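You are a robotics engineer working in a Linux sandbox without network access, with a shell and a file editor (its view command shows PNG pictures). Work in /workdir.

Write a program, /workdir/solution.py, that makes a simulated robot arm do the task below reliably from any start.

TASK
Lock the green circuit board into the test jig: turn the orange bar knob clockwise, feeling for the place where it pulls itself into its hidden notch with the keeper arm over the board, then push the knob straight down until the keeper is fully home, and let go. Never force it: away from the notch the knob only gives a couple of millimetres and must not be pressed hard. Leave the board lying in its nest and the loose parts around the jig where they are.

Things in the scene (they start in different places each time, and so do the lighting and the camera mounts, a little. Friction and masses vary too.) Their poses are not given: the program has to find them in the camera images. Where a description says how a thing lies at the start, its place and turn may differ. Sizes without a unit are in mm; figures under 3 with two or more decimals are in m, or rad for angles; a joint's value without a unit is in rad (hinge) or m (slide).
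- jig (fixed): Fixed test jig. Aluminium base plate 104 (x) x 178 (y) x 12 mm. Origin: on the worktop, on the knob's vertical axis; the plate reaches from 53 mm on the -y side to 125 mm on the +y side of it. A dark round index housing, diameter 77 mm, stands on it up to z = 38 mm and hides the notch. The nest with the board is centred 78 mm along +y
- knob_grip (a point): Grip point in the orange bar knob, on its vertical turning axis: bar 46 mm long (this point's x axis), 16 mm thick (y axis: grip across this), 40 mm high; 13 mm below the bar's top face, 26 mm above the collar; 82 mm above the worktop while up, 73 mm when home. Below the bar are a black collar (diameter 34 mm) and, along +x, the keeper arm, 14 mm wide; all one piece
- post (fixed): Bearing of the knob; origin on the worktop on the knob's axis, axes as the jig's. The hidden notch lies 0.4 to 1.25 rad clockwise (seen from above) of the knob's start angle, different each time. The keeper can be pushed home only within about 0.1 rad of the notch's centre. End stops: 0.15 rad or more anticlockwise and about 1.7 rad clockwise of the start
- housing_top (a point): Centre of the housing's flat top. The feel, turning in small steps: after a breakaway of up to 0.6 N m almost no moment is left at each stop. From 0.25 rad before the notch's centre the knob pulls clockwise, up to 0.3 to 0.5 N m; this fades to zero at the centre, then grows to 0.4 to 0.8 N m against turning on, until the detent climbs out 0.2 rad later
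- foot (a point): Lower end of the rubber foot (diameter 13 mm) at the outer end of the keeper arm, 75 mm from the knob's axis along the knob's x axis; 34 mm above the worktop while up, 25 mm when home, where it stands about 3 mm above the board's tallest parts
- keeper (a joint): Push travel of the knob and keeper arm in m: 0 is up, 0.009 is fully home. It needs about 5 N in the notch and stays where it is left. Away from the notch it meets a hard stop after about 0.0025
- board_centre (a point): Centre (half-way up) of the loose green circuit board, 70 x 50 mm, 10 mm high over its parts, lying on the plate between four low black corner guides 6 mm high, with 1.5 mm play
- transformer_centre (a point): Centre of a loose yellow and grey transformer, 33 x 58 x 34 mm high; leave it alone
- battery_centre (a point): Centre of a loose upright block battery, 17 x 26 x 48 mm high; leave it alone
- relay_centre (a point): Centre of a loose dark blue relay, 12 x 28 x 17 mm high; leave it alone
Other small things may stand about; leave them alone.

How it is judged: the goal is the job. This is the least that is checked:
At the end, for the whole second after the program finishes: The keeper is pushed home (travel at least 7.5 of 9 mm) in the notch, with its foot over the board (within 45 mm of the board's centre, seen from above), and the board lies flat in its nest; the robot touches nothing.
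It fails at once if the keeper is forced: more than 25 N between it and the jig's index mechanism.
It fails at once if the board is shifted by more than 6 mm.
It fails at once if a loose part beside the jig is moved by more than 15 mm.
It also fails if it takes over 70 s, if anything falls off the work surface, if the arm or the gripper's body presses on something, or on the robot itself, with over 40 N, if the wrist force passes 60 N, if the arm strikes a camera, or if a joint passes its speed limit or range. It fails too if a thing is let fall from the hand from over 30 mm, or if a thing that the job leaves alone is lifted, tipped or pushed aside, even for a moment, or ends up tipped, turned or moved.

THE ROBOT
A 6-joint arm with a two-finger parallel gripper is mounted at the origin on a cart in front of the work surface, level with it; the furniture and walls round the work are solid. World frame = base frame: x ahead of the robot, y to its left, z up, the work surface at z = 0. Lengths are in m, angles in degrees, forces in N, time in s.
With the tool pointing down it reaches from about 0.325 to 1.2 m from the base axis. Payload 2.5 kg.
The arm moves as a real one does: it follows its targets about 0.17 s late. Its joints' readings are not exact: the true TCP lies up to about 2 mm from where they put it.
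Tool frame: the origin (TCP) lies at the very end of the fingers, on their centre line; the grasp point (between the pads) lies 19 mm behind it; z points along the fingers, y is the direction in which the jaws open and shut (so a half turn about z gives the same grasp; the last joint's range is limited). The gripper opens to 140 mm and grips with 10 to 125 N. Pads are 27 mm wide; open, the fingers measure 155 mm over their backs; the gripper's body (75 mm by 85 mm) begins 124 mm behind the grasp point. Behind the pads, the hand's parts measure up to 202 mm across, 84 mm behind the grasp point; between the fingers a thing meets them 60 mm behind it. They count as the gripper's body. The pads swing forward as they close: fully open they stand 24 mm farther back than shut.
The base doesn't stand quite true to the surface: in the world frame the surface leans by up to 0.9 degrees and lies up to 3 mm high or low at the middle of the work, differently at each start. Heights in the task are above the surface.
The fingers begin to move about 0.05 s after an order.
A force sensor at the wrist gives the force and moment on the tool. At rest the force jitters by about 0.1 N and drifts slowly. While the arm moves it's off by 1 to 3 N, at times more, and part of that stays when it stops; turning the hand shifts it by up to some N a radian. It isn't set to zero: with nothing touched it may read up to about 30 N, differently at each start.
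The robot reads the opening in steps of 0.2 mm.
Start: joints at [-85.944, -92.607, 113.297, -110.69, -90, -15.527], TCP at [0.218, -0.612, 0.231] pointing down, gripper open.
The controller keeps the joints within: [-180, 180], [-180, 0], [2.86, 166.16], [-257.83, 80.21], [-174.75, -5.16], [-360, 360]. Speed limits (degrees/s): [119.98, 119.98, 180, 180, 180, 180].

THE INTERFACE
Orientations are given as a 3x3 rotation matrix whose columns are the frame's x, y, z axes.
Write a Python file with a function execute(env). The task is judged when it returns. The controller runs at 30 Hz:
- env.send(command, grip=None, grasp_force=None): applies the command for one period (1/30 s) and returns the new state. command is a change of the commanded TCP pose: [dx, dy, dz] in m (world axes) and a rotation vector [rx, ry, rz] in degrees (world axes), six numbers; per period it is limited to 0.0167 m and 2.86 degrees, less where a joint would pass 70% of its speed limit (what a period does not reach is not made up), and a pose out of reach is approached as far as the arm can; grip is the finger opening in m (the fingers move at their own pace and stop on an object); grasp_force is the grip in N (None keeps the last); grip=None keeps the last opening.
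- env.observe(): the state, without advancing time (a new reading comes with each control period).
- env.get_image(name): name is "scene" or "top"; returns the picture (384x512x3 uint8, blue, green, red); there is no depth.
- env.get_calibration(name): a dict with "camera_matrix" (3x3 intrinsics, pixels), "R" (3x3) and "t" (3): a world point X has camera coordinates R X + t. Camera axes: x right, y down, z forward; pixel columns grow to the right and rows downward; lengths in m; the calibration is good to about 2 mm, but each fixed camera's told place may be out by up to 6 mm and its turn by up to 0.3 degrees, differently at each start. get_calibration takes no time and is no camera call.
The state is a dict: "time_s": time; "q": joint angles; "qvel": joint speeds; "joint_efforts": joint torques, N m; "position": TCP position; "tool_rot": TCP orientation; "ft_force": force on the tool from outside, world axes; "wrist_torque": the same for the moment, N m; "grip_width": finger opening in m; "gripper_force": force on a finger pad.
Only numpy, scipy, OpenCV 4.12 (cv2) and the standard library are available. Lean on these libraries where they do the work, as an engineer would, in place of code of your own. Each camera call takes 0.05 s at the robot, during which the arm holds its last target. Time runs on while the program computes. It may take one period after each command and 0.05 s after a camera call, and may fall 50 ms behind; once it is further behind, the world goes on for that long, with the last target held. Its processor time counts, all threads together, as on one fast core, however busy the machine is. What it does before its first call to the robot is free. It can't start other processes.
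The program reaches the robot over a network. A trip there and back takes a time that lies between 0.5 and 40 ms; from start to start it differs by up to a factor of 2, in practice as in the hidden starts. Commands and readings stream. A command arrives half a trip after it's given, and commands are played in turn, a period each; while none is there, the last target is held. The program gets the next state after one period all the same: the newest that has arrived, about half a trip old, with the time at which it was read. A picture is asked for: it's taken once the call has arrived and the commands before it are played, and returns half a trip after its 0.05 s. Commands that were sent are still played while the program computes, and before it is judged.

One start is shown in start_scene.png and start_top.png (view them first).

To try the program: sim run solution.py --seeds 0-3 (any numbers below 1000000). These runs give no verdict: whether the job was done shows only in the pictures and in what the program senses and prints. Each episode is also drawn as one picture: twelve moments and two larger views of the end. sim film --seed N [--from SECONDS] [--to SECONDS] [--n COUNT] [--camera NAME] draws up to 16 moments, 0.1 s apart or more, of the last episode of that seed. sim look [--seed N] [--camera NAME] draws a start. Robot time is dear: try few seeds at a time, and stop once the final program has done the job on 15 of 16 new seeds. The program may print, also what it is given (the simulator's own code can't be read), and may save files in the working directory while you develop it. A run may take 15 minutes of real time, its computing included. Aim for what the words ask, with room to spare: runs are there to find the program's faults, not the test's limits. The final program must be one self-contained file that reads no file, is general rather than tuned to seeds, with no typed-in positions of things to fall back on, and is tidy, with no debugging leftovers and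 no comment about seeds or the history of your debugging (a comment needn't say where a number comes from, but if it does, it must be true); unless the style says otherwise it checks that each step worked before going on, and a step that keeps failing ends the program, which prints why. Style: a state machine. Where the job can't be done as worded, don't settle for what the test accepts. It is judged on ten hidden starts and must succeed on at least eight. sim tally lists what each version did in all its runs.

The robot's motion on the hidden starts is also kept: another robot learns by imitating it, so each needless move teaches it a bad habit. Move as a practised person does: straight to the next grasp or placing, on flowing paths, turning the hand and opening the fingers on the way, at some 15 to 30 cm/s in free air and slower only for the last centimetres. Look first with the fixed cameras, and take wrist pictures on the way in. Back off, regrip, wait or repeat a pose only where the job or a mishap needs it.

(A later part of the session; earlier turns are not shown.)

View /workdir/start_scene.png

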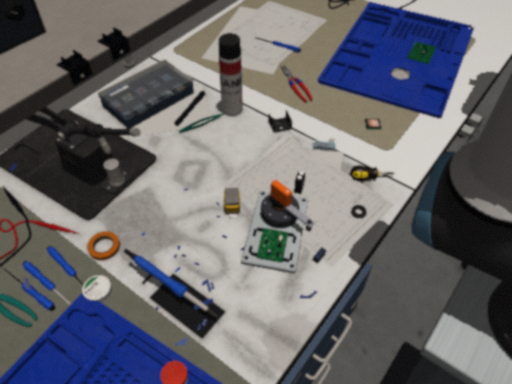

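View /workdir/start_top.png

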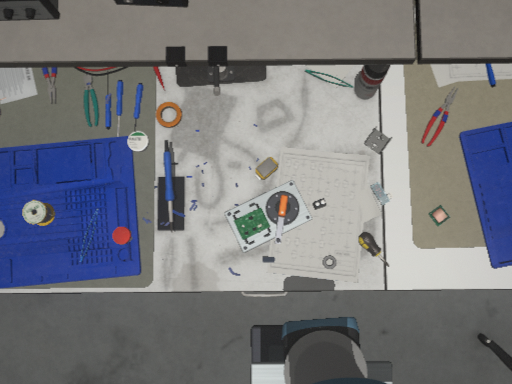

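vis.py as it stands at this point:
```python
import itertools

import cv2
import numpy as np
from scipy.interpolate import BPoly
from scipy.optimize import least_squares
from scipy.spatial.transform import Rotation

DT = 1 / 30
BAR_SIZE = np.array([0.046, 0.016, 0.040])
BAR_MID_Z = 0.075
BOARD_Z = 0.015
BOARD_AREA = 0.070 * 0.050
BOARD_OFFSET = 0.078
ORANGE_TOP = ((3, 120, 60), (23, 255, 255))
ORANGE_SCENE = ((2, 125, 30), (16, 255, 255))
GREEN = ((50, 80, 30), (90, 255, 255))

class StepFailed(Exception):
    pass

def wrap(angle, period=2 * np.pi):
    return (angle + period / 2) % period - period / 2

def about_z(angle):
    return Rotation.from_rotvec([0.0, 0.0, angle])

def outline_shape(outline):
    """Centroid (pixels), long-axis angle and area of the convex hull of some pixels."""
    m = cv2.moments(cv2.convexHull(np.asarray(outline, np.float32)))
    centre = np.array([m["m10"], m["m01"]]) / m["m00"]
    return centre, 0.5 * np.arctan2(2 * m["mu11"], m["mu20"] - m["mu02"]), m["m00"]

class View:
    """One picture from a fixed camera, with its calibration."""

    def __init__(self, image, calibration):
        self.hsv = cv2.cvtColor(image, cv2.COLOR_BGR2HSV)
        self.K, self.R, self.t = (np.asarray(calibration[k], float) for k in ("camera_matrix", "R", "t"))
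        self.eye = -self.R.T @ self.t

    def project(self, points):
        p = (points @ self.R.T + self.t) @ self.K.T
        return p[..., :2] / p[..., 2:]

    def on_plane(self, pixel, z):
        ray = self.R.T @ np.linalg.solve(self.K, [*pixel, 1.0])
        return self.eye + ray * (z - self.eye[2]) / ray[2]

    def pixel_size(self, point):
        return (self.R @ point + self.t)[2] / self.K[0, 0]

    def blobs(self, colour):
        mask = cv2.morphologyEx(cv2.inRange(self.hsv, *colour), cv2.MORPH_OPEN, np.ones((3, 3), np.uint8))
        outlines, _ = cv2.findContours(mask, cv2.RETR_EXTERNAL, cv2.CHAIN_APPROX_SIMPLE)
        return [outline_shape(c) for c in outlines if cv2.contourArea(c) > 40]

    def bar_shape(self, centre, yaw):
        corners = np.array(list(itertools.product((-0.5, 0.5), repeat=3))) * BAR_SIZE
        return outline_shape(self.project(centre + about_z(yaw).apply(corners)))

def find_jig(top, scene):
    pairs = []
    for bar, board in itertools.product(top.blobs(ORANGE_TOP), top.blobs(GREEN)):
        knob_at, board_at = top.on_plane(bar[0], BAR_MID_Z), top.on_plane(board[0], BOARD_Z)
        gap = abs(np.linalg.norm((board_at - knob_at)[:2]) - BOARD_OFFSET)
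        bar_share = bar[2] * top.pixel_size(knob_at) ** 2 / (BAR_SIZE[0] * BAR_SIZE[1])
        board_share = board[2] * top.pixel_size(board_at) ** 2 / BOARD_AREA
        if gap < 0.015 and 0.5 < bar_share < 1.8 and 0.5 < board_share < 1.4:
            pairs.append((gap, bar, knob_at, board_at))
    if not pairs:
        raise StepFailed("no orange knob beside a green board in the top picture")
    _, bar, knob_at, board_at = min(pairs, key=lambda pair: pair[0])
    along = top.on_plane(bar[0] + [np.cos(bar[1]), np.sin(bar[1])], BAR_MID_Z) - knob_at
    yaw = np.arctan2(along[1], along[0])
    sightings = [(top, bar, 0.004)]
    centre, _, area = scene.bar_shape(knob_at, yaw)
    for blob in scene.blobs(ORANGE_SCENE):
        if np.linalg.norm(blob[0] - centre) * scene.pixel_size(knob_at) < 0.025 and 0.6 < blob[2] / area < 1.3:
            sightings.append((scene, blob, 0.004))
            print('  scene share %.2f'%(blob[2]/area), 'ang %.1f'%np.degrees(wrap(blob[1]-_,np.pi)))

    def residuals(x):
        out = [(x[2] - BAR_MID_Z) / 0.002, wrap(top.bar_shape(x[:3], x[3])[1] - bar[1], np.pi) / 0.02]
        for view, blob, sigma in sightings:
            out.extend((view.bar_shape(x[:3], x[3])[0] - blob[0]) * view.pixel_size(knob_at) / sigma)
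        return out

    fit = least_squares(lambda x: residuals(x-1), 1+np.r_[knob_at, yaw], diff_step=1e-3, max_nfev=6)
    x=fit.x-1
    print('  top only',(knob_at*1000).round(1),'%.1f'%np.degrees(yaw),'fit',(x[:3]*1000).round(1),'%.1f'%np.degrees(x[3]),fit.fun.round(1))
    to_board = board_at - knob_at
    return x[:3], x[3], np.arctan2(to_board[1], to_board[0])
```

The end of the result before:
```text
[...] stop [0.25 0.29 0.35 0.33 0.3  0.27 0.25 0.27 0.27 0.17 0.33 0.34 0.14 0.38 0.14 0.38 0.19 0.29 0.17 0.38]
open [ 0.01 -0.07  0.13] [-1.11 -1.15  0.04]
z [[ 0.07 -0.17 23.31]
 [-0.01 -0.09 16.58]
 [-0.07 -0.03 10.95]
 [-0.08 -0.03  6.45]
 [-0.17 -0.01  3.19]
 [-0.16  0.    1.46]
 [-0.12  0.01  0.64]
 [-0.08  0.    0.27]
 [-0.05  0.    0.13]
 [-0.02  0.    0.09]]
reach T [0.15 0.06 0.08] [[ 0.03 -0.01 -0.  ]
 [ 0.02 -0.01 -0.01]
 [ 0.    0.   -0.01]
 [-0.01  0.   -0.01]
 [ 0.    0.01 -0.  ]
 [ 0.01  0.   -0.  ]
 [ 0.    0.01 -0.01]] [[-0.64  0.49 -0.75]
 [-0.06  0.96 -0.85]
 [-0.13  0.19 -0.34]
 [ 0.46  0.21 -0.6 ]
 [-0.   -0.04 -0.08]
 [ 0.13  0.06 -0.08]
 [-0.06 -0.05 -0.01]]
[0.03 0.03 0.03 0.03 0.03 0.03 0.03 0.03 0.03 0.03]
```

```bash
cd /workdir; cat > solution.py <<'E'
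"""Lock the circuit board into the test jig: turn the knob into its notch by feel, then push it home.

A state machine: LOOK -> REACH -> GRIP -> TURN -> PUSH -> RELEASE, with BACK_OUT (missed grip) and
TURN_BACK (missed notch) as recoveries. Units are m, rad, N and s; angles count anticlockwise from
above, except "turned", which is the clockwise turn since the knob was gripped.
"""
import itertools
from collections import Counter, deque

import cv2
import numpy as np
from scipy.interpolate import BPoly
from scipy.optimize import least_squares
from scipy.spatial.transform import Rotation

DT = 1 / 30
UP = np.array([0.0, 0.0, 1.0])
MAX_TRIES = 3
TIME_LIMIT = 64.0

# The jig
BAR_SIZE = np.array([0.046, 0.016, 0.040])
BAR_MID_Z = 0.075
BOARD_Z = 0.015
BOARD_AREA = 0.070 * 0.050
BOARD_OFFSET = 0.078
OVER_BOARD = 0.58        # keeper angle from the board's centre within which the foot is over the board
LAST_NOTCH = 1.25
BLOCKED_TRAVEL = 0.0025
HOME_TRAVEL = 0.009

# Colour ranges (OpenCV HSV)
ORANGE_FROM_TOP = ((3, 120, 60), (23, 255, 255))
ORANGE_FROM_SIDE = ((2, 125, 30), (16, 255, 255))
GREEN = ((50, 80, 30), (90, 255, 255))

# Free motion and grip
CRUISE_SPEED = 0.29
TCP_BELOW_BAR_MID = 0.009
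CLEAR_HEIGHT = 0.055     # rise of the TCP from the grip that clears the bar
APPROACH_WIDTH = 0.044
CLOSING_SPEED = 0.022
LIGHT_GRIP, FIRM_GRIP = 10.0, 60.0

# Feel
SENSOR_LEVER = 0.34      # from the force sensor to the pads
SIDE_GAIN = 0.0004       # m/s per N
AXIAL_GAIN = 0.0001      # m/s per N
TWIST_GAIN = 0.12        # rad/s per N m
SEARCH_RATE, NOTCH_RATE = 0.35, 0.18
BREAKAWAY_TURN = 0.08
PULL_DROP = 0.17         # fall of the moment below the running drag that marks the notch's pull
PUSH_FORCE = 11.0
SIDE_LIMIT, TWIST_LIMIT = 22.0, 1.4


class StepFailed(Exception):
    """A step did not work; `recovery` is the state to try next, or None to give up."""

    def __init__(self, reason, recovery=None):
        super().__init__(reason)
        self.recovery = recovery


def wrap(angle, period=2 * np.pi):
    return (angle + period / 2) % period - period / 2


def heading(vector):
    return np.arctan2(vector[1], vector[0])


def smoothstep(share):
    share = np.clip(share, 0.0, 1.0)
    return share * share * (3 - 2 * share)


def outline_shape(outline):
    """Centroid, long-axis angle and area of the convex hull of some pixels."""
    m = cv2.moments(cv2.convexHull(np.asarray(outline, np.float32)))
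    centre = np.array([m["m10"], m["m01"]]) / m["m00"]
    return centre, 0.5 * np.arctan2(2 * m["mu11"], m["mu20"] - m["mu02"]), m["m00"]


class View:
    """One picture from a fixed camera, with its calibration."""

    def __init__(self, env, name):
        self.hsv = cv2.cvtColor(env.get_image(name), cv2.COLOR_BGR2HSV)
        calibration = env.get_calibration(name)
        self.K, self.R, self.t = (np.asarray(calibration[key], float) for key in ("camera_matrix", "R", "t"))

    def on_plane(self, pixel, z):
        eye = -self.R.T @ self.t
        ray = self.R.T @ np.linalg.solve(self.K, [*pixel, 1.0])
        return eye + ray * (z - eye[2]) / ray[2]

    def pixel_size(self, point):
        return (self.R @ point + self.t)[2] / self.K[0, 0]

    def blobs(self, colour):
        mask = cv2.morphologyEx(cv2.inRange(self.hsv, *colour), cv2.MORPH_OPEN, np.ones((3, 3), np.uint8))
        outlines, _ = cv2.findContours(mask, cv2.RETR_EXTERNAL, cv2.CHAIN_APPROX_SIMPLE)
        return [outline_shape(outline) for outline in outlines if cv2.contourArea(outline) > 40]

    def bar_shape(self, centre, yaw):
        """The outline shape that the bar would show at this pose."""
        corners = np.array(list(itertools.product((-0.5, 0.5), repeat=3))) * BAR_SIZE
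        corners = centre + Rotation.from_rotvec(yaw * UP).apply(corners)
        pixels = (corners @ self.R.T + self.t) @ self.K.T
        return outline_shape(pixels[:, :2] / pixels[:, 2:])


def find_jig(top, scene):
    """The bar's centre, the bar's heading (modulo a half turn) and the heading from knob to board."""
    pairs = []
    for bar, board in itertools.product(top.blobs(ORANGE_FROM_TOP), top.blobs(GREEN)):
        bar_at, board_at = top.on_plane(bar[0], BAR_MID_Z), top.on_plane(board[0], BOARD_Z)
        misfit = abs(np.linalg.norm((board_at - bar_at)[:2]) - BOARD_OFFSET)
        bar_share = bar[2] * top.pixel_size(bar_at) ** 2 / (BAR_SIZE[0] * BAR_SIZE[1])
        board_share = board[2] * top.pixel_size(board_at) ** 2 / BOARD_AREA
        if misfit < 0.015 and 0.5 < bar_share < 1.8 and 0.5 < board_share < 1.4:
            pairs.append((misfit, bar, bar_at, board_at))
    if not pairs:
        raise StepFailed("no orange knob beside a green board in the top picture", "LOOK")
    _, (bar_pixel, bar_angle, _), bar_at, board_at = min(pairs, key=lambda pair: pair[0])
    yaw = heading(top.on_plane(bar_pixel + [np.cos(bar_angle), np.sin(bar_angle)], BAR_MID_Z) - bar_at)

    # The cameras' mounting errors are independent, so a fit to both is better than either alone.
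    sightings = [(top, bar_pixel)]
    expected, _, expected_area = scene.bar_shape(bar_at, yaw)
    for pixel, _, area in scene.blobs(ORANGE_FROM_SIDE):
        if np.linalg.norm(pixel - expected) * scene.pixel_size(bar_at) < 0.025 and 0.55 < area / expected_area < 1.3:
            sightings.append((scene, pixel))

    def residuals(pose):
        centre, bar_yaw = pose[:3], pose[3]
        errors = [(centre[2] - BAR_MID_Z) / 0.002,
                  wrap(top.bar_shape(centre, bar_yaw)[1] - bar_angle, np.pi) / 0.02]
        for view, pixel in sightings:
            errors.extend((view.bar_shape(centre, bar_yaw)[0] - pixel) * view.pixel_size(bar_at) / 0.004)
        return errors

    guess = np.r_[bar_at, yaw]
    scale = least_squares(lambda x: residuals(guess + x - 1), np.ones(4), diff_step=1e-3, max_nfev=6).x
    pose = guess + scale - 1
    return pose[:3], pose[3], heading(board_at - bar_at)


class Arm:
    """The arm with its tool pointing down: commanded position and yaw, and zeroed wrist readings."""

    def __init__(self, env):
        self.env = env
        self.state = env.observe()
        self.target = np.array(self.state["position"], float)
        self.target_yaw = heading(self.state["tool_rot"][:, 0])
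        self.recent = deque([self.raw_wrench()], maxlen=5)
        self.tare()

    def raw_wrench(self):
        return np.r_[self.state["ft_force"], self.state["wrist_torque"]]

    def tare(self):
        self.zero = np.mean(self.recent, axis=0)

    def wrench(self, samples):
        return np.mean(list(self.recent)[-samples:], axis=0) - self.zero

    @property
    def position(self):
        return self.state["position"]

    @property
    def yaw(self):
        return self.target_yaw + wrap(heading(self.state["tool_rot"][:, 0]) - self.target_yaw)

    @property
    def width(self):
        return self.state["grip_width"]

    @property
    def side_force(self):
        """Horizontal force on the pads, taken from the moments, which drift less than the forces."""
        moment = self.wrench(2)[3:]
        return np.array([-moment[1], moment[0], 0.0]) / SENSOR_LEVER

    @property
    def up_force(self):
        return self.wrench(2)[2]

    @property
    def twist(self):
        """Moment on the hand about the vertical: positive resists a clockwise turn."""
        return self.wrench(5)[5]

    def step(self, shift=(0.0, 0.0, 0.0), turn=0.0, grip=None, force=None):
        self.state = self.env.send([*shift, 0.0, 0.0, np.degrees(turn)], grip=grip, grasp_force=force)
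        self.target = self.target + shift
        self.target_yaw += turn
        self.recent.append(self.raw_wrench())

    def comply(self, rise=None, spin=None, slide=0.0, grip=None, force=None):
        """One period of giving way to the knob; `rise` and `spin` set the speed of their axes instead."""
        if rise is None:
            rise = AXIAL_GAIN * (self.up_force - np.clip(self.up_force, -1.0, 1.0))
        if spin is None:
            spin = TWIST_GAIN * self.twist
        self.step((SIDE_GAIN * self.side_force + slide + rise * UP) * DT, spin * DT, grip, force)

    def follow(self, points, yaw=None, width=None):
        """Move along a path, easing in and out; turn and set the fingers on the way. Yields each period."""
        along = np.r_[0.0, np.cumsum(np.linalg.norm(np.diff(points, axis=0), axis=1))]
        start_yaw, start_width = self.target_yaw, self.width
        done = speed = 0.0
        while done < along[-1]:
            speed = min(speed + 0.7 * DT, CRUISE_SPEED, 0.01 + np.sqrt(0.5 * (along[-1] - done)))
            done += speed * DT
            share = smoothstep(done / (0.85 * along[-1]))
            point = np.array([np.interp(done, along, axis) for axis in points.T])
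            turn = 0.0 if yaw is None else start_yaw + share * (yaw - start_yaw) - self.target_yaw
            grip = None if width is None else start_width + share * (width - start_width)
            self.step(point - self.target, turn, grip)
            yield


def arch(far, grip_at):
    """A path between a far point and the knob that is level at the far end and upright at the knob."""
    above = grip_at + CLEAR_HEIGHT * UP
    controls = np.array([far, far + 0.4 * (above - far) * [1, 1, 0], above + 0.12 * UP, above])
    return np.vstack([BPoly(controls[:, None, :], [0, 1])(np.linspace(0, 1, 200)), grip_at])


class LockBoard:
    """The state machine. Each state does one step, checks it, and returns the name of the next state."""

    def __init__(self, env):
        self.env = env
        self.arm = Arm(env)
        self.lookout = self.arm.target.copy()
        self.states = {"LOOK": self.look, "REACH": self.reach, "GRIP": self.grip, "TURN": self.turn,
                       "PUSH": self.push, "RELEASE": self.release,
                       "BACK_OUT": self.back_out, "TURN_BACK": self.turn_back}
        self.holding = False

    def run(self):
        state, failures = "LOOK", Counter()
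        while state != "DONE":
            try:
                state = self.states[state]()
            except StepFailed as failure:
                failures[state] += 1
                print(f"{state} failed: {failure}")
                if failure.recovery is None or failures[state] >= MAX_TRIES:
                    if self.holding:
                        self.let_go()
                    print("Stopped: the board is not known to be locked.")
                    return
                state = failure.recovery
        print("Done: the keeper is home and the knob is let go.")

    @property
    def turned(self):
        return self.grip_yaw - self.arm.yaw

    @property
    def travel(self):
        return self.up_z - self.arm.position[2]

    def check_loads(self):
        arm = self.arm
        if np.linalg.norm(arm.side_force) > SIDE_LIMIT or abs(arm.twist) > TWIST_LIMIT:
            raise StepFailed("the knob is jammed")
        if arm.width < 0.5 * BAR_SIZE[1]:
            raise StepFailed("the knob slipped out of the fingers", "BACK_OUT")
        if arm.state["time_s"] > TIME_LIMIT:
            raise StepFailed("out of time")

    def let_go(self):
        """Open the fingers and lift them clear of the bar."""
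        arm = self.arm
        for _ in range(30):
            arm.step(grip=APPROACH_WIDTH, force=LIGHT_GRIP)
            if arm.width > APPROACH_WIDTH - 0.008:
                break
        else:
            return False
        self.holding = False
        for _ in arm.follow(np.array([arm.target, arm.target + CLEAR_HEIGHT * UP])):
            pass
        return True

    def look(self):
        centre, bar_yaw, board_heading = find_jig(View(self.env, "top"), View(self.env, "scene"))
        self.grip_at = centre - TCP_BELOW_BAR_MID * UP
        self.grip_yaw = self.arm.target_yaw + wrap(bar_yaw - self.arm.target_yaw, np.pi)
        self.turn_to_board = wrap(bar_yaw - board_heading - np.pi / 4, np.pi) + np.pi / 4
        return "REACH"

    def reach(self):
        arm = self.arm
        for _ in arm.follow(arch(arm.target, self.grip_at), self.grip_yaw, APPROACH_WIDTH):
            if arm.position[2] > self.grip_at[2] + CLEAR_HEIGHT:
                arm.tare()
            elif arm.up_force > 8.0:
                arm.step(arm.position + 0.002 * UP - arm.target)
                raise StepFailed("the fingers met something on the way down", "BACK_OUT")
        for _ in range(20):
            arm.step(force=LIGHT_GRIP)
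            if np.linalg.norm(arm.position - self.grip_at) < 0.0006:
                break
        if np.linalg.norm(arm.position - self.grip_at) > 0.004:
            raise StepFailed("the hand did not arrive at the knob", "BACK_OUT")
        return "GRIP"

    def grip(self):
        """Close lightly, sliding the hand towards the pad that touches first, then squeeze."""
        arm = self.arm
        across = np.array([-np.sin(arm.target_yaw), np.cos(arm.target_yaw), 0.0])
        self.holding = True
        opening = APPROACH_WIDTH
        for period in range(120):
            if period == 4:
                arm.tare()
            load = arm.side_force @ across if period >= 4 else 0.0
            if abs(load) > 1.0 and arm.width > BAR_SIZE[1] + 0.002:
                self.centre_on_bar(np.sign(load) * across)
                opening = min(opening, arm.width)
            opening = max(opening - CLOSING_SPEED * DT, 0.0)
            if period < 4:
                arm.step(grip=opening)
            else:
                arm.comply(grip=opening)
            if arm.width < BAR_SIZE[1] + 0.001 and arm.state["gripper_force"] > 0.7 * LIGHT_GRIP:
                break
        for force in np.linspace(LIGHT_GRIP, FIRM_GRIP, 10):
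            arm.comply(grip=0.0, force=force)
        if abs(arm.width - BAR_SIZE[1]) > 0.004 or arm.state["gripper_force"] < 0.5 * FIRM_GRIP:
            raise StepFailed(f"the fingers stopped at {arm.width * 1000:.1f} mm, not on the bar", "BACK_OUT")
        self.grip_yaw, self.up_z = arm.yaw, arm.position[2]
        return "TURN"

    def centre_on_bar(self, direction):
        """One pad is on the bar: keep it there while the hand slides over and the other pad comes in."""
        arm = self.arm
        start, touch_width = arm.position.copy(), arm.width
        offset = (touch_width - BAR_SIZE[1]) / 2
        periods = int(np.ceil(offset / 0.015 / DT))
        for period in range(periods + 4):
            slide = direction * offset / (periods * DT) if period < periods else 0.0
            arm.step(slide * DT + np.zeros(3), grip=touch_width - 2 * max((arm.position - start) @ direction, 0.0))

    def turn(self):
        """Turn clockwise until the knob has pulled ahead and the pull has faded again."""
        arm = self.arm
        start = self.turned
        angles, twists = [], []
        rate, drag, deepest = 0.0, None, None
        while self.turned < LAST_NOTCH + 0.15:
            wanted = SEARCH_RATE if deepest is None else NOTCH_RATE
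            rate += np.clip(wanted - rate, -1.5 * DT, 1.5 * DT)
            arm.comply(spin=-rate)
            self.check_loads()
            if self.turned < start + BREAKAWAY_TURN:
                continue
            if deepest is None:
                angles.append(self.turned)
                twists.append(arm.twist)
                earlier = np.array(angles) < max(self.turned - 0.15, angles[0] + 0.08)
                drag = np.median(np.array(twists)[earlier][-30:])
                if self.turned > start + 2 * BREAKAWAY_TURN and arm.twist < drag - PULL_DROP:
                    deepest = arm.twist
            else:
                deepest = min(deepest, arm.twist)
                # The arm lags its target, so stopping when half the pull is left ends at the centre.
                if arm.twist > (deepest + drag) / 2:
                    return self.settle_in_notch(drag - deepest)
        raise StepFailed("felt no notch", "TURN_BACK")

    def settle_in_notch(self, pull):
        arm = self.arm
        for period in range(8):
            arm.comply(spin=0.0 if period < 5 else None)
            self.check_loads()
        print(f"Notch at {self.turned:.2f} rad, pull {pull:.2f} N m, {arm.twist:.2f} N m left")
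        if abs(self.turned - self.turn_to_board) > OVER_BOARD:
            raise StepFailed("the keeper is not over the board", "TURN_BACK")
        return "PUSH"

    def push(self):
        """Push down with a limited force, slowly where a hard stop may come, until the knob stands."""
        arm = self.arm
        travels = deque(maxlen=8)
        for _ in range(300):
            commanded = self.up_z - arm.target[2]
            in_free_run = BLOCKED_TRAVEL + 0.001 < self.travel and commanded < HOME_TRAVEL - 0.001
            speed = 0.0003 * (PUSH_FORCE + 2.0 - arm.up_force)
            arm.comply(rise=-(0.006 if in_free_run and arm.up_force < PUSH_FORCE else speed))
            self.check_loads()
            travels.append(self.travel)
            if arm.up_force > PUSH_FORCE and len(travels) == travels.maxlen and travels[-1] - travels[0] < 0.0003:
                break
            if self.travel > HOME_TRAVEL + 0.003:
                raise StepFailed("the fingers slide down the bar")
        print(f"Pushed {self.travel * 1000:.1f} mm with {arm.up_force:.1f} N")
        if self.travel < HOME_TRAVEL - 0.001:
            raise StepFailed("the keeper stopped short of home", "TURN_BACK")
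        return "RELEASE"

    def release(self):
        if not self.let_go():
            raise StepFailed("the fingers did not open", "RELEASE")
        for _ in range(6):
            self.arm.step()
        if self.travel > -0.03:
            raise StepFailed("the hand did not come clear of the knob")
        return "DONE"

    def back_out(self):
        """Clear the cameras' view for a new look."""
        arm = self.arm
        if self.holding and not self.let_go():
            raise StepFailed("the fingers did not open", "BACK_OUT")
        for _ in arm.follow(arch(self.lookout, arm.target)[::-1]):
            pass
        return "LOOK"

    def turn_back(self):
        """Raise the knob and turn it back to where it started, to feel for the notch again."""
        arm = self.arm
        while arm.target[2] < self.up_z - 0.0003 and arm.up_force > -PUSH_FORCE:
            arm.comply(rise=0.004)
            self.check_loads()
        while arm.target_yaw < self.grip_yaw:
            arm.comply(spin=SEARCH_RATE)
            self.check_loads()
        for _ in range(6):
            arm.comply(spin=0.0)
        return "TURN"


def execute(env):
    LockBoard(env).run()
E
cat > mkdev.sh <<'E'
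# dev.py = solution.py + logging (+ optional patch file)
cp solution.py dev.py; cat >> dev.py <<'F'

import pickle,sys
class Tap:
    def __init__(s,env): s.env=env; s.log=[]; s.m=None
    def __getattr__(s,k): return getattr(s.env,k)
    def send(s,*a,**k):
        st=s.env.send(*a,**k); f=sys._getframe(); n=[]
        while f: n.append(f.f_code.co_name); f=f.f_back
        ph=[x for x in n if x in('reach','grip','centre_on_bar','turn','settle_in_notch','push','release','back_out','turn_back','run')][0]
        s.log.append(dict(st,ph=ph[:6],cy=s.m.arm.target_yaw,cmd=s.m.arm.target.copy())); return st
def execute(env):
    t=Tap(env); t.m=m=LockBoard(t); m.run()
    n='data/log_%d_%d.pkl'%tuple((m.grip_at[:2]*100).astype(int)); pickle.dump(t.log,open(n,'wb'))
    print(n,'board at %.2f'%m.turn_to_board,'shift',((m.arm.target-m.grip_at)*1e3).round(1))
F
[ -n "$1" ] && cat $1 >> dev.py; true
E
sh mkdev.sh; rm data/log*; sim run dev.py --seeds 1-2; python3 plot.py data/log*
```

View /workdir/pics/p.png

```text
seed 1: ran (14.81 s)
  peaks (forces smoothed over 0.04 s; joint_speed as a share of its limit): {'wrist_N': 18.73, 'joint_speed': 0.34}
  printed:
    Notch at 0.87 rad, pull 0.34 N m, 0.16 N m left
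    Pushed 9.0 mm with 16.3 N
    Done: the keeper is home and the knob is let go.
    data/log_53_19.pkl board at 0.83 shift [ 0.7 -1.7 45.2]
seed 2: ran (14.94 s)
  peaks (forces smoothed over 0.04 s; joint_speed as a share of its limit): {'wrist_N': 18.27, 'joint_speed': 0.28}
  printed:
    Notch at 1.13 rad, pull 0.43 N m, 0.14 N m left
    Pushed 8.9 mm with 15.1 N
    Done: the keeper is home and the knob is let go.
    data/log_56_-2.pkl board at 0.94 shift [ 0.8 -1.3 45.2]
seed 1 drawn, picture: /workdir/pics/film_18_1.png
seed 2 drawn, picture: /workdir/pics/film_18_2.png
2 run
```

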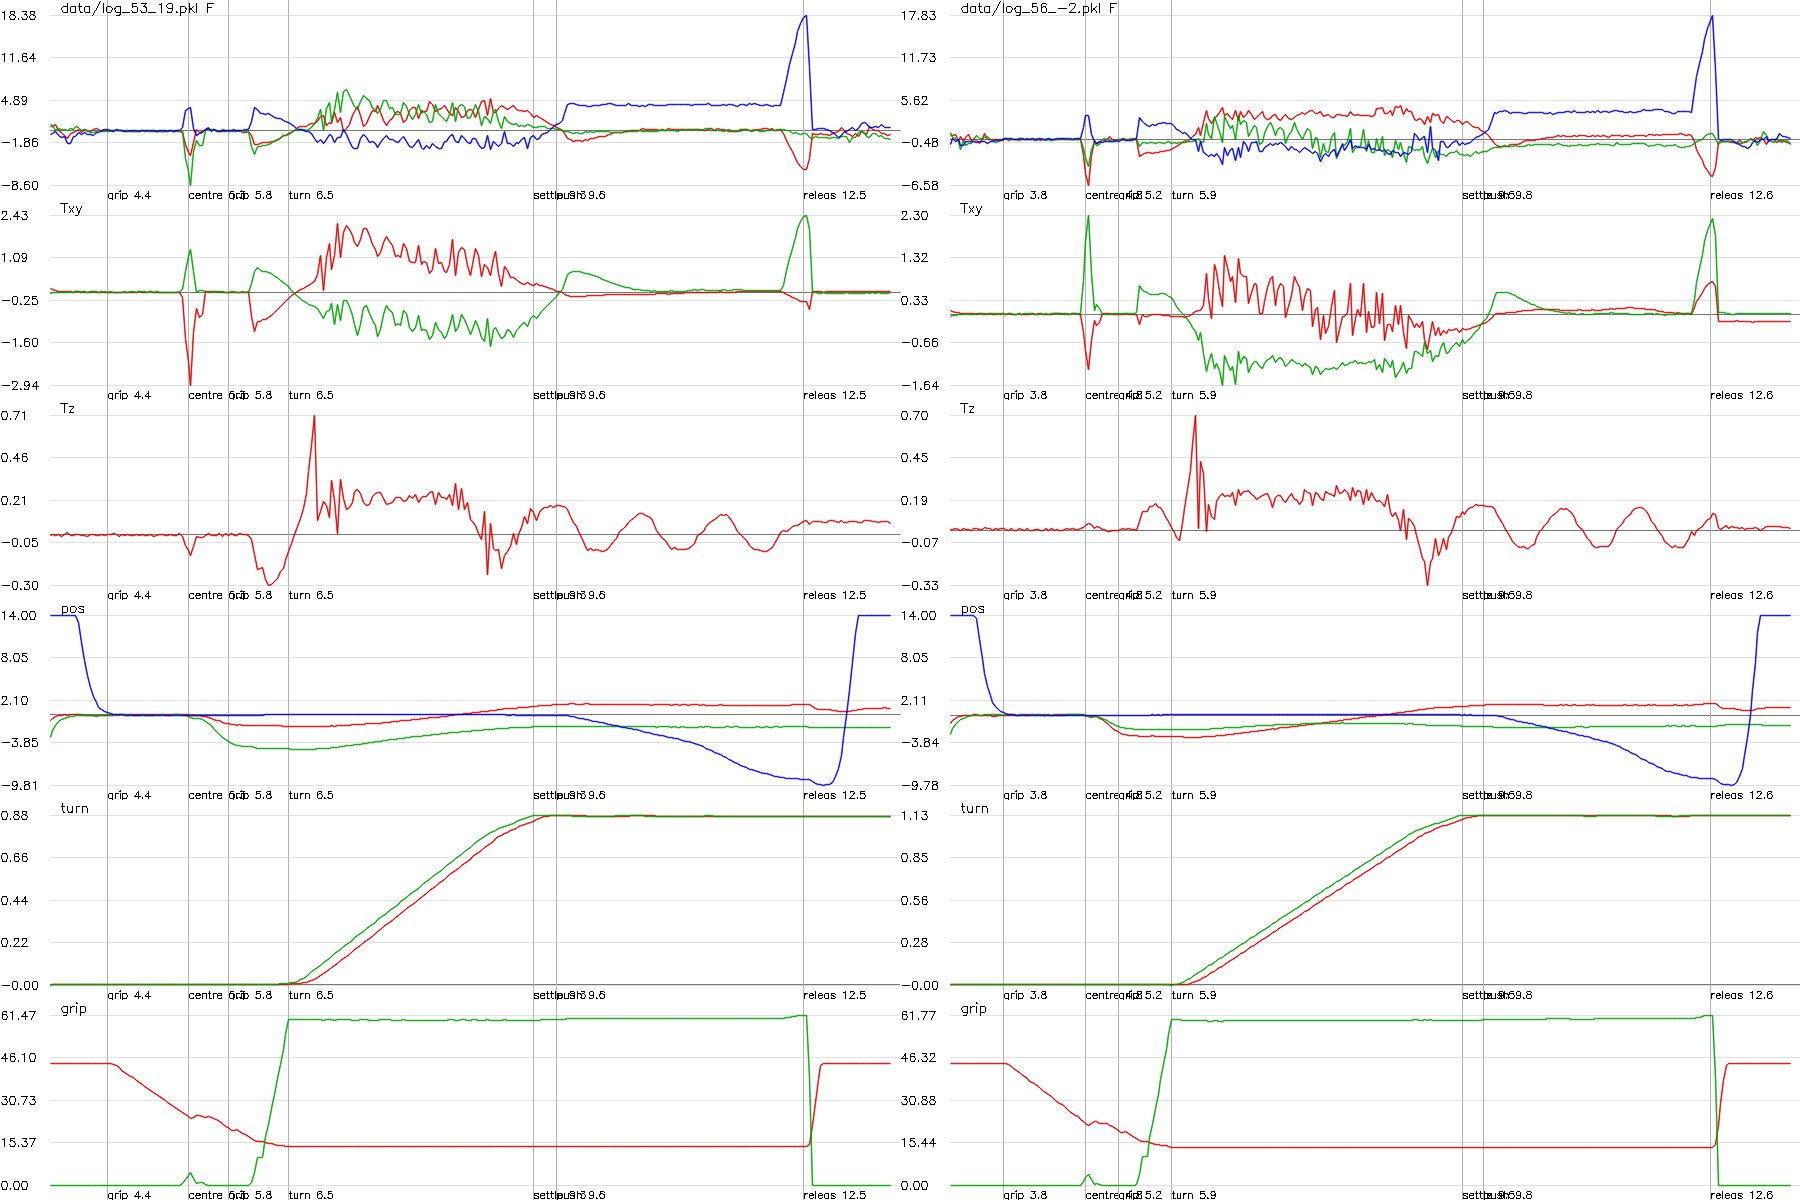

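```bash
cd /workdir; python3 - <<'E'
s=open('solution.py').read()
def rep(a,b):
    global s
    assert s.count(a)==1,a
    s=s.replace(a,b)
def block(a,b,new):
    global s
    i=s.index(a); j=s.index(b,i); s=s[:i]+new+s[j:]
rep("import least_squares","import approx_fprime, least_squares")
block("    guess = np.r_[bar_at, yaw]","    return pose[:3]","""    pose = least_squares(residuals, np.r_[bar_at, yaw], jac=lambda x: approx_fprime(x, residuals, 5e-4),
                         max_nfev=6).x
""")
rep("PUSH_FORCE = 11.0\n","""PULL_SPAN = 0.08         # the pull lasts at least this much longer once it is felt
PUSH_GAIN = 0.00028      # m/s per N short of PUSH_FORCE
PUSH_FORCE, SEATED_FORCE = 10.5, 8.0
FREE_RUN_SPEED = 0.006
""")
rep("def smoothstep","""def beyond(value, band):
    \"\"\"The part of a value that lies outside a dead band.\"\"\"
    return value - np.clip(value, -band, band)


def smoothstep""")
rep("AXIAL_GAIN * (self.up_force - np.clip(self.up_force, -1.0, 1.0))","AXIAL_GAIN * beyond(self.up_force, 1.0)")
rep("TWIST_GAIN * self.twist","TWIST_GAIN * beyond(self.twist, 0.25)")
rep("spin=None, slide=0.0, ","spin=None, ")
rep("self.side_force + slide + rise","self.side_force + rise")
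rep("    def follow(","""    def halt(self, rise):
        \"\"\"Take back the motion that the arm has yet to make, and aim a little above where it is.\"\"\"
        shift = self.position + rise * UP - self.target
        periods = 1 + int(np.linalg.norm(shift) / 0.012)
        for _ in range(periods):
            self.step(shift / periods)

    def follow(""")
rep("arm.step(arm.position + 0.002 * UP - arm.target)","arm.halt(0.005)")
rep("""            raise StepFailed("the hand did not arrive at the knob", "BACK_OUT")
""","""            raise StepFailed("the hand did not arrive at the knob", "BACK_OUT")
        arm.tare()
""")
block("        for period in range(120):","            if arm.width < BAR_SIZE[1] + 0.001","""        for _ in range(120):
            load = arm.side_force @ across
            if abs(load) > 1.0 and arm.width > BAR_SIZE[1] + 0.002:
                self.centre_on_bar(np.sign(load) * across)
                opening = arm.width
            opening = max(opening - CLOSING_SPEED * DT, 0.0)
            arm.comply(grip=opening)
""")
block("            slide = direction *","    def turn(self)","""            slide = offset / periods if period < periods else 0.0
            moved = max((arm.position - start) @ direction, 0.0)
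            arm.step(slide * direction, grip=touch_width - 2 * moved)

""")
block("    def turn(self)","    def release(self)",'''    def turn(self):
        """Turn clockwise until the knob has pulled ahead and the pull has faded again."""
        arm = self.arm
        drag = self.turn_until_pulled()
        felt_at, deepest, rate = self.turned, arm.twist, SEARCH_RATE
        # The arm lags its target, so stopping when half the pull is left ends at the notch's centre.
        while self.turned < felt_at + PULL_SPAN or arm.twist < (deepest + drag) / 2:
            if self.turned > felt_at + 0.3:
                raise StepFailed("the pull did not fade", "TURN_BACK")
            rate = max(rate - 1.5 * DT, NOTCH_RATE)
            self.work_knob(spin=-rate)
            deepest = min(deepest, arm.twist)
        for _ in range(6):
            self.work_knob(spin=0.0)
        print(f"Notch after {self.turned:.2f} rad, with a pull of {drag - deepest:.2f} N m")
        if abs(self.turned - self.turn_to_board) > OVER_BOARD:
            raise StepFailed("the keeper is not over the board", "TURN_BACK")
        return "PUSH"

    def turn_until_pulled(self):
        """Turn steadily until the moment falls well below the knob's running drag; return that drag."""
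        running_from = self.turned + BREAKAWAY_TURN
        angles, twists, rate = [], [], 0.0
        while self.turned < LAST_NOTCH + 0.1:
            rate = min(rate + 1.5 * DT, SEARCH_RATE)
            self.work_knob(spin=-rate)
            if self.turned < running_from:
                continue
            angles.append(self.turned)
            twists.append(self.arm.twist)
            # The latest stretch is left out of the drag, as the pull may already have begun there.
            earlier = np.array(angles) < max(self.turned - 0.15, angles[0] + 0.08)
            drag = np.median(np.array(twists)[earlier][-30:])
            if not earlier[-1] and self.arm.twist < drag - PULL_DROP:
                return drag
        raise StepFailed("felt no notch", "TURN_BACK")

    def push(self):
        """Push down with a limited force, slowly wherever a hard stop may come, until the knob stands."""
        arm = self.arm
        travels = deque(maxlen=15)
        while True:
            pressed = arm.up_force > SEATED_FORCE
            travels.append(self.travel)
            if pressed and self.travel > HOME_TRAVEL - 0.0007:
                break
            if pressed and len(travels) == travels.maxlen and travels[-1] - travels[0] < 0.0001:
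                break
            if self.travel > HOME_TRAVEL + 0.003:
                raise StepFailed("the knob met no stop")
            free_run = self.travel > BLOCKED_TRAVEL + 0.0006 and self.up_z - arm.target[2] < HOME_TRAVEL - 0.001
            speed = FREE_RUN_SPEED if free_run and not pressed else PUSH_GAIN * (PUSH_FORCE - arm.up_force)
            self.work_knob(rise=-speed)
        travel = self.travel
        print(f"Pushed {travel * 1000:.1f} mm to a stop, at {arm.up_force:.1f} N")
        arm.halt(0.0)
        if travel < HOME_TRAVEL - 0.001:
            raise StepFailed("the keeper stopped short of home", "TURN_BACK")
        return "RELEASE"

''')
rep("""    def check_loads(self):
        arm = self.arm
""","""    def work_knob(self, rise=None, spin=None):
        \"\"\"One compliant period with the knob in hand, and the checks that go with it.\"\"\"
        arm = self.arm
        arm.comply(rise, spin)
""")
block("            arm.comply(rise=0.004)","        return \"TURN\"\n\n\ndef","""            self.work_knob(rise=0.003)
        while arm.target_yaw < self.grip_yaw:
            self.work_knob(spin=SEARCH_RATE)
        for _ in range(6):
            self.work_knob(spin=0.0)
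""")
open('solution.py','w').write(s)
E
sed -i "s/'settle_in_notch',//" mkdev.sh
cat > fault.py <<'E'
# injected: 6 mm / 4 deg pose error, and a false notch on the first search
_fj=find_jig
def find_jig(a,b):
    c,y,h=_fj(a,b); return c+[.005,.004,0],y+.07,h
_t=LockBoard.turn
def turn(self):
    if not hasattr(self,'x'):
        self.x=1
        while self.turned<.2: self.work_knob(spin=-.3)
        for _ in range(8): self.work_knob(spin=0.)
        return 'PUSH'
    return _t(self)
LockBoard.turn=turn
E
rm data/log*; sh mkdev.sh; sim run dev.py --seeds 3; sh mkdev.sh fault.py; sim run dev.py --seeds 4; python3 plot.py data/log*
```

View /workdir/pics/p.png

```text
seed 3: ran (18.35 s)
  peaks (forces smoothed over 0.04 s; joint_speed as a share of its limit): {'wrist_N': 11.77, 'joint_speed': 0.36}
  printed:
    Notch after 0.71 rad, with a pull of 0.43 N m
    Pushed 9.0 mm to a stop, at 8.3 N
    Done: the keeper is home and the knob is let go.
    data/log_44_11.pkl board at 0.74 shift [-0.7  0.4 46.1]
seed 3 drawn, picture: /workdir/pics/film_19_3.png
1 run
seed 4: ran (36.21 s)
  peaks (forces smoothed over 0.04 s; joint_speed as a share of its limit): {'wrist_N': 11.15, 'joint_speed': 0.31}
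  printed:
    Pushed 2.6 mm to a stop, at 9.9 N
    PUSH failed: the keeper stopped short of home
    Notch after 0.88 rad, with a pull of 0.42 N m
    Pushed 8.5 mm to a stop, at 8.9 N
    Done: the keeper is home and the knob is let go.
    data/log_58_14.pkl board at 0.98 shift [-2.1 -2.7 46.5]
seed 4 drawn, picture: /workdir/pics/film_20_4.png
1 run
```

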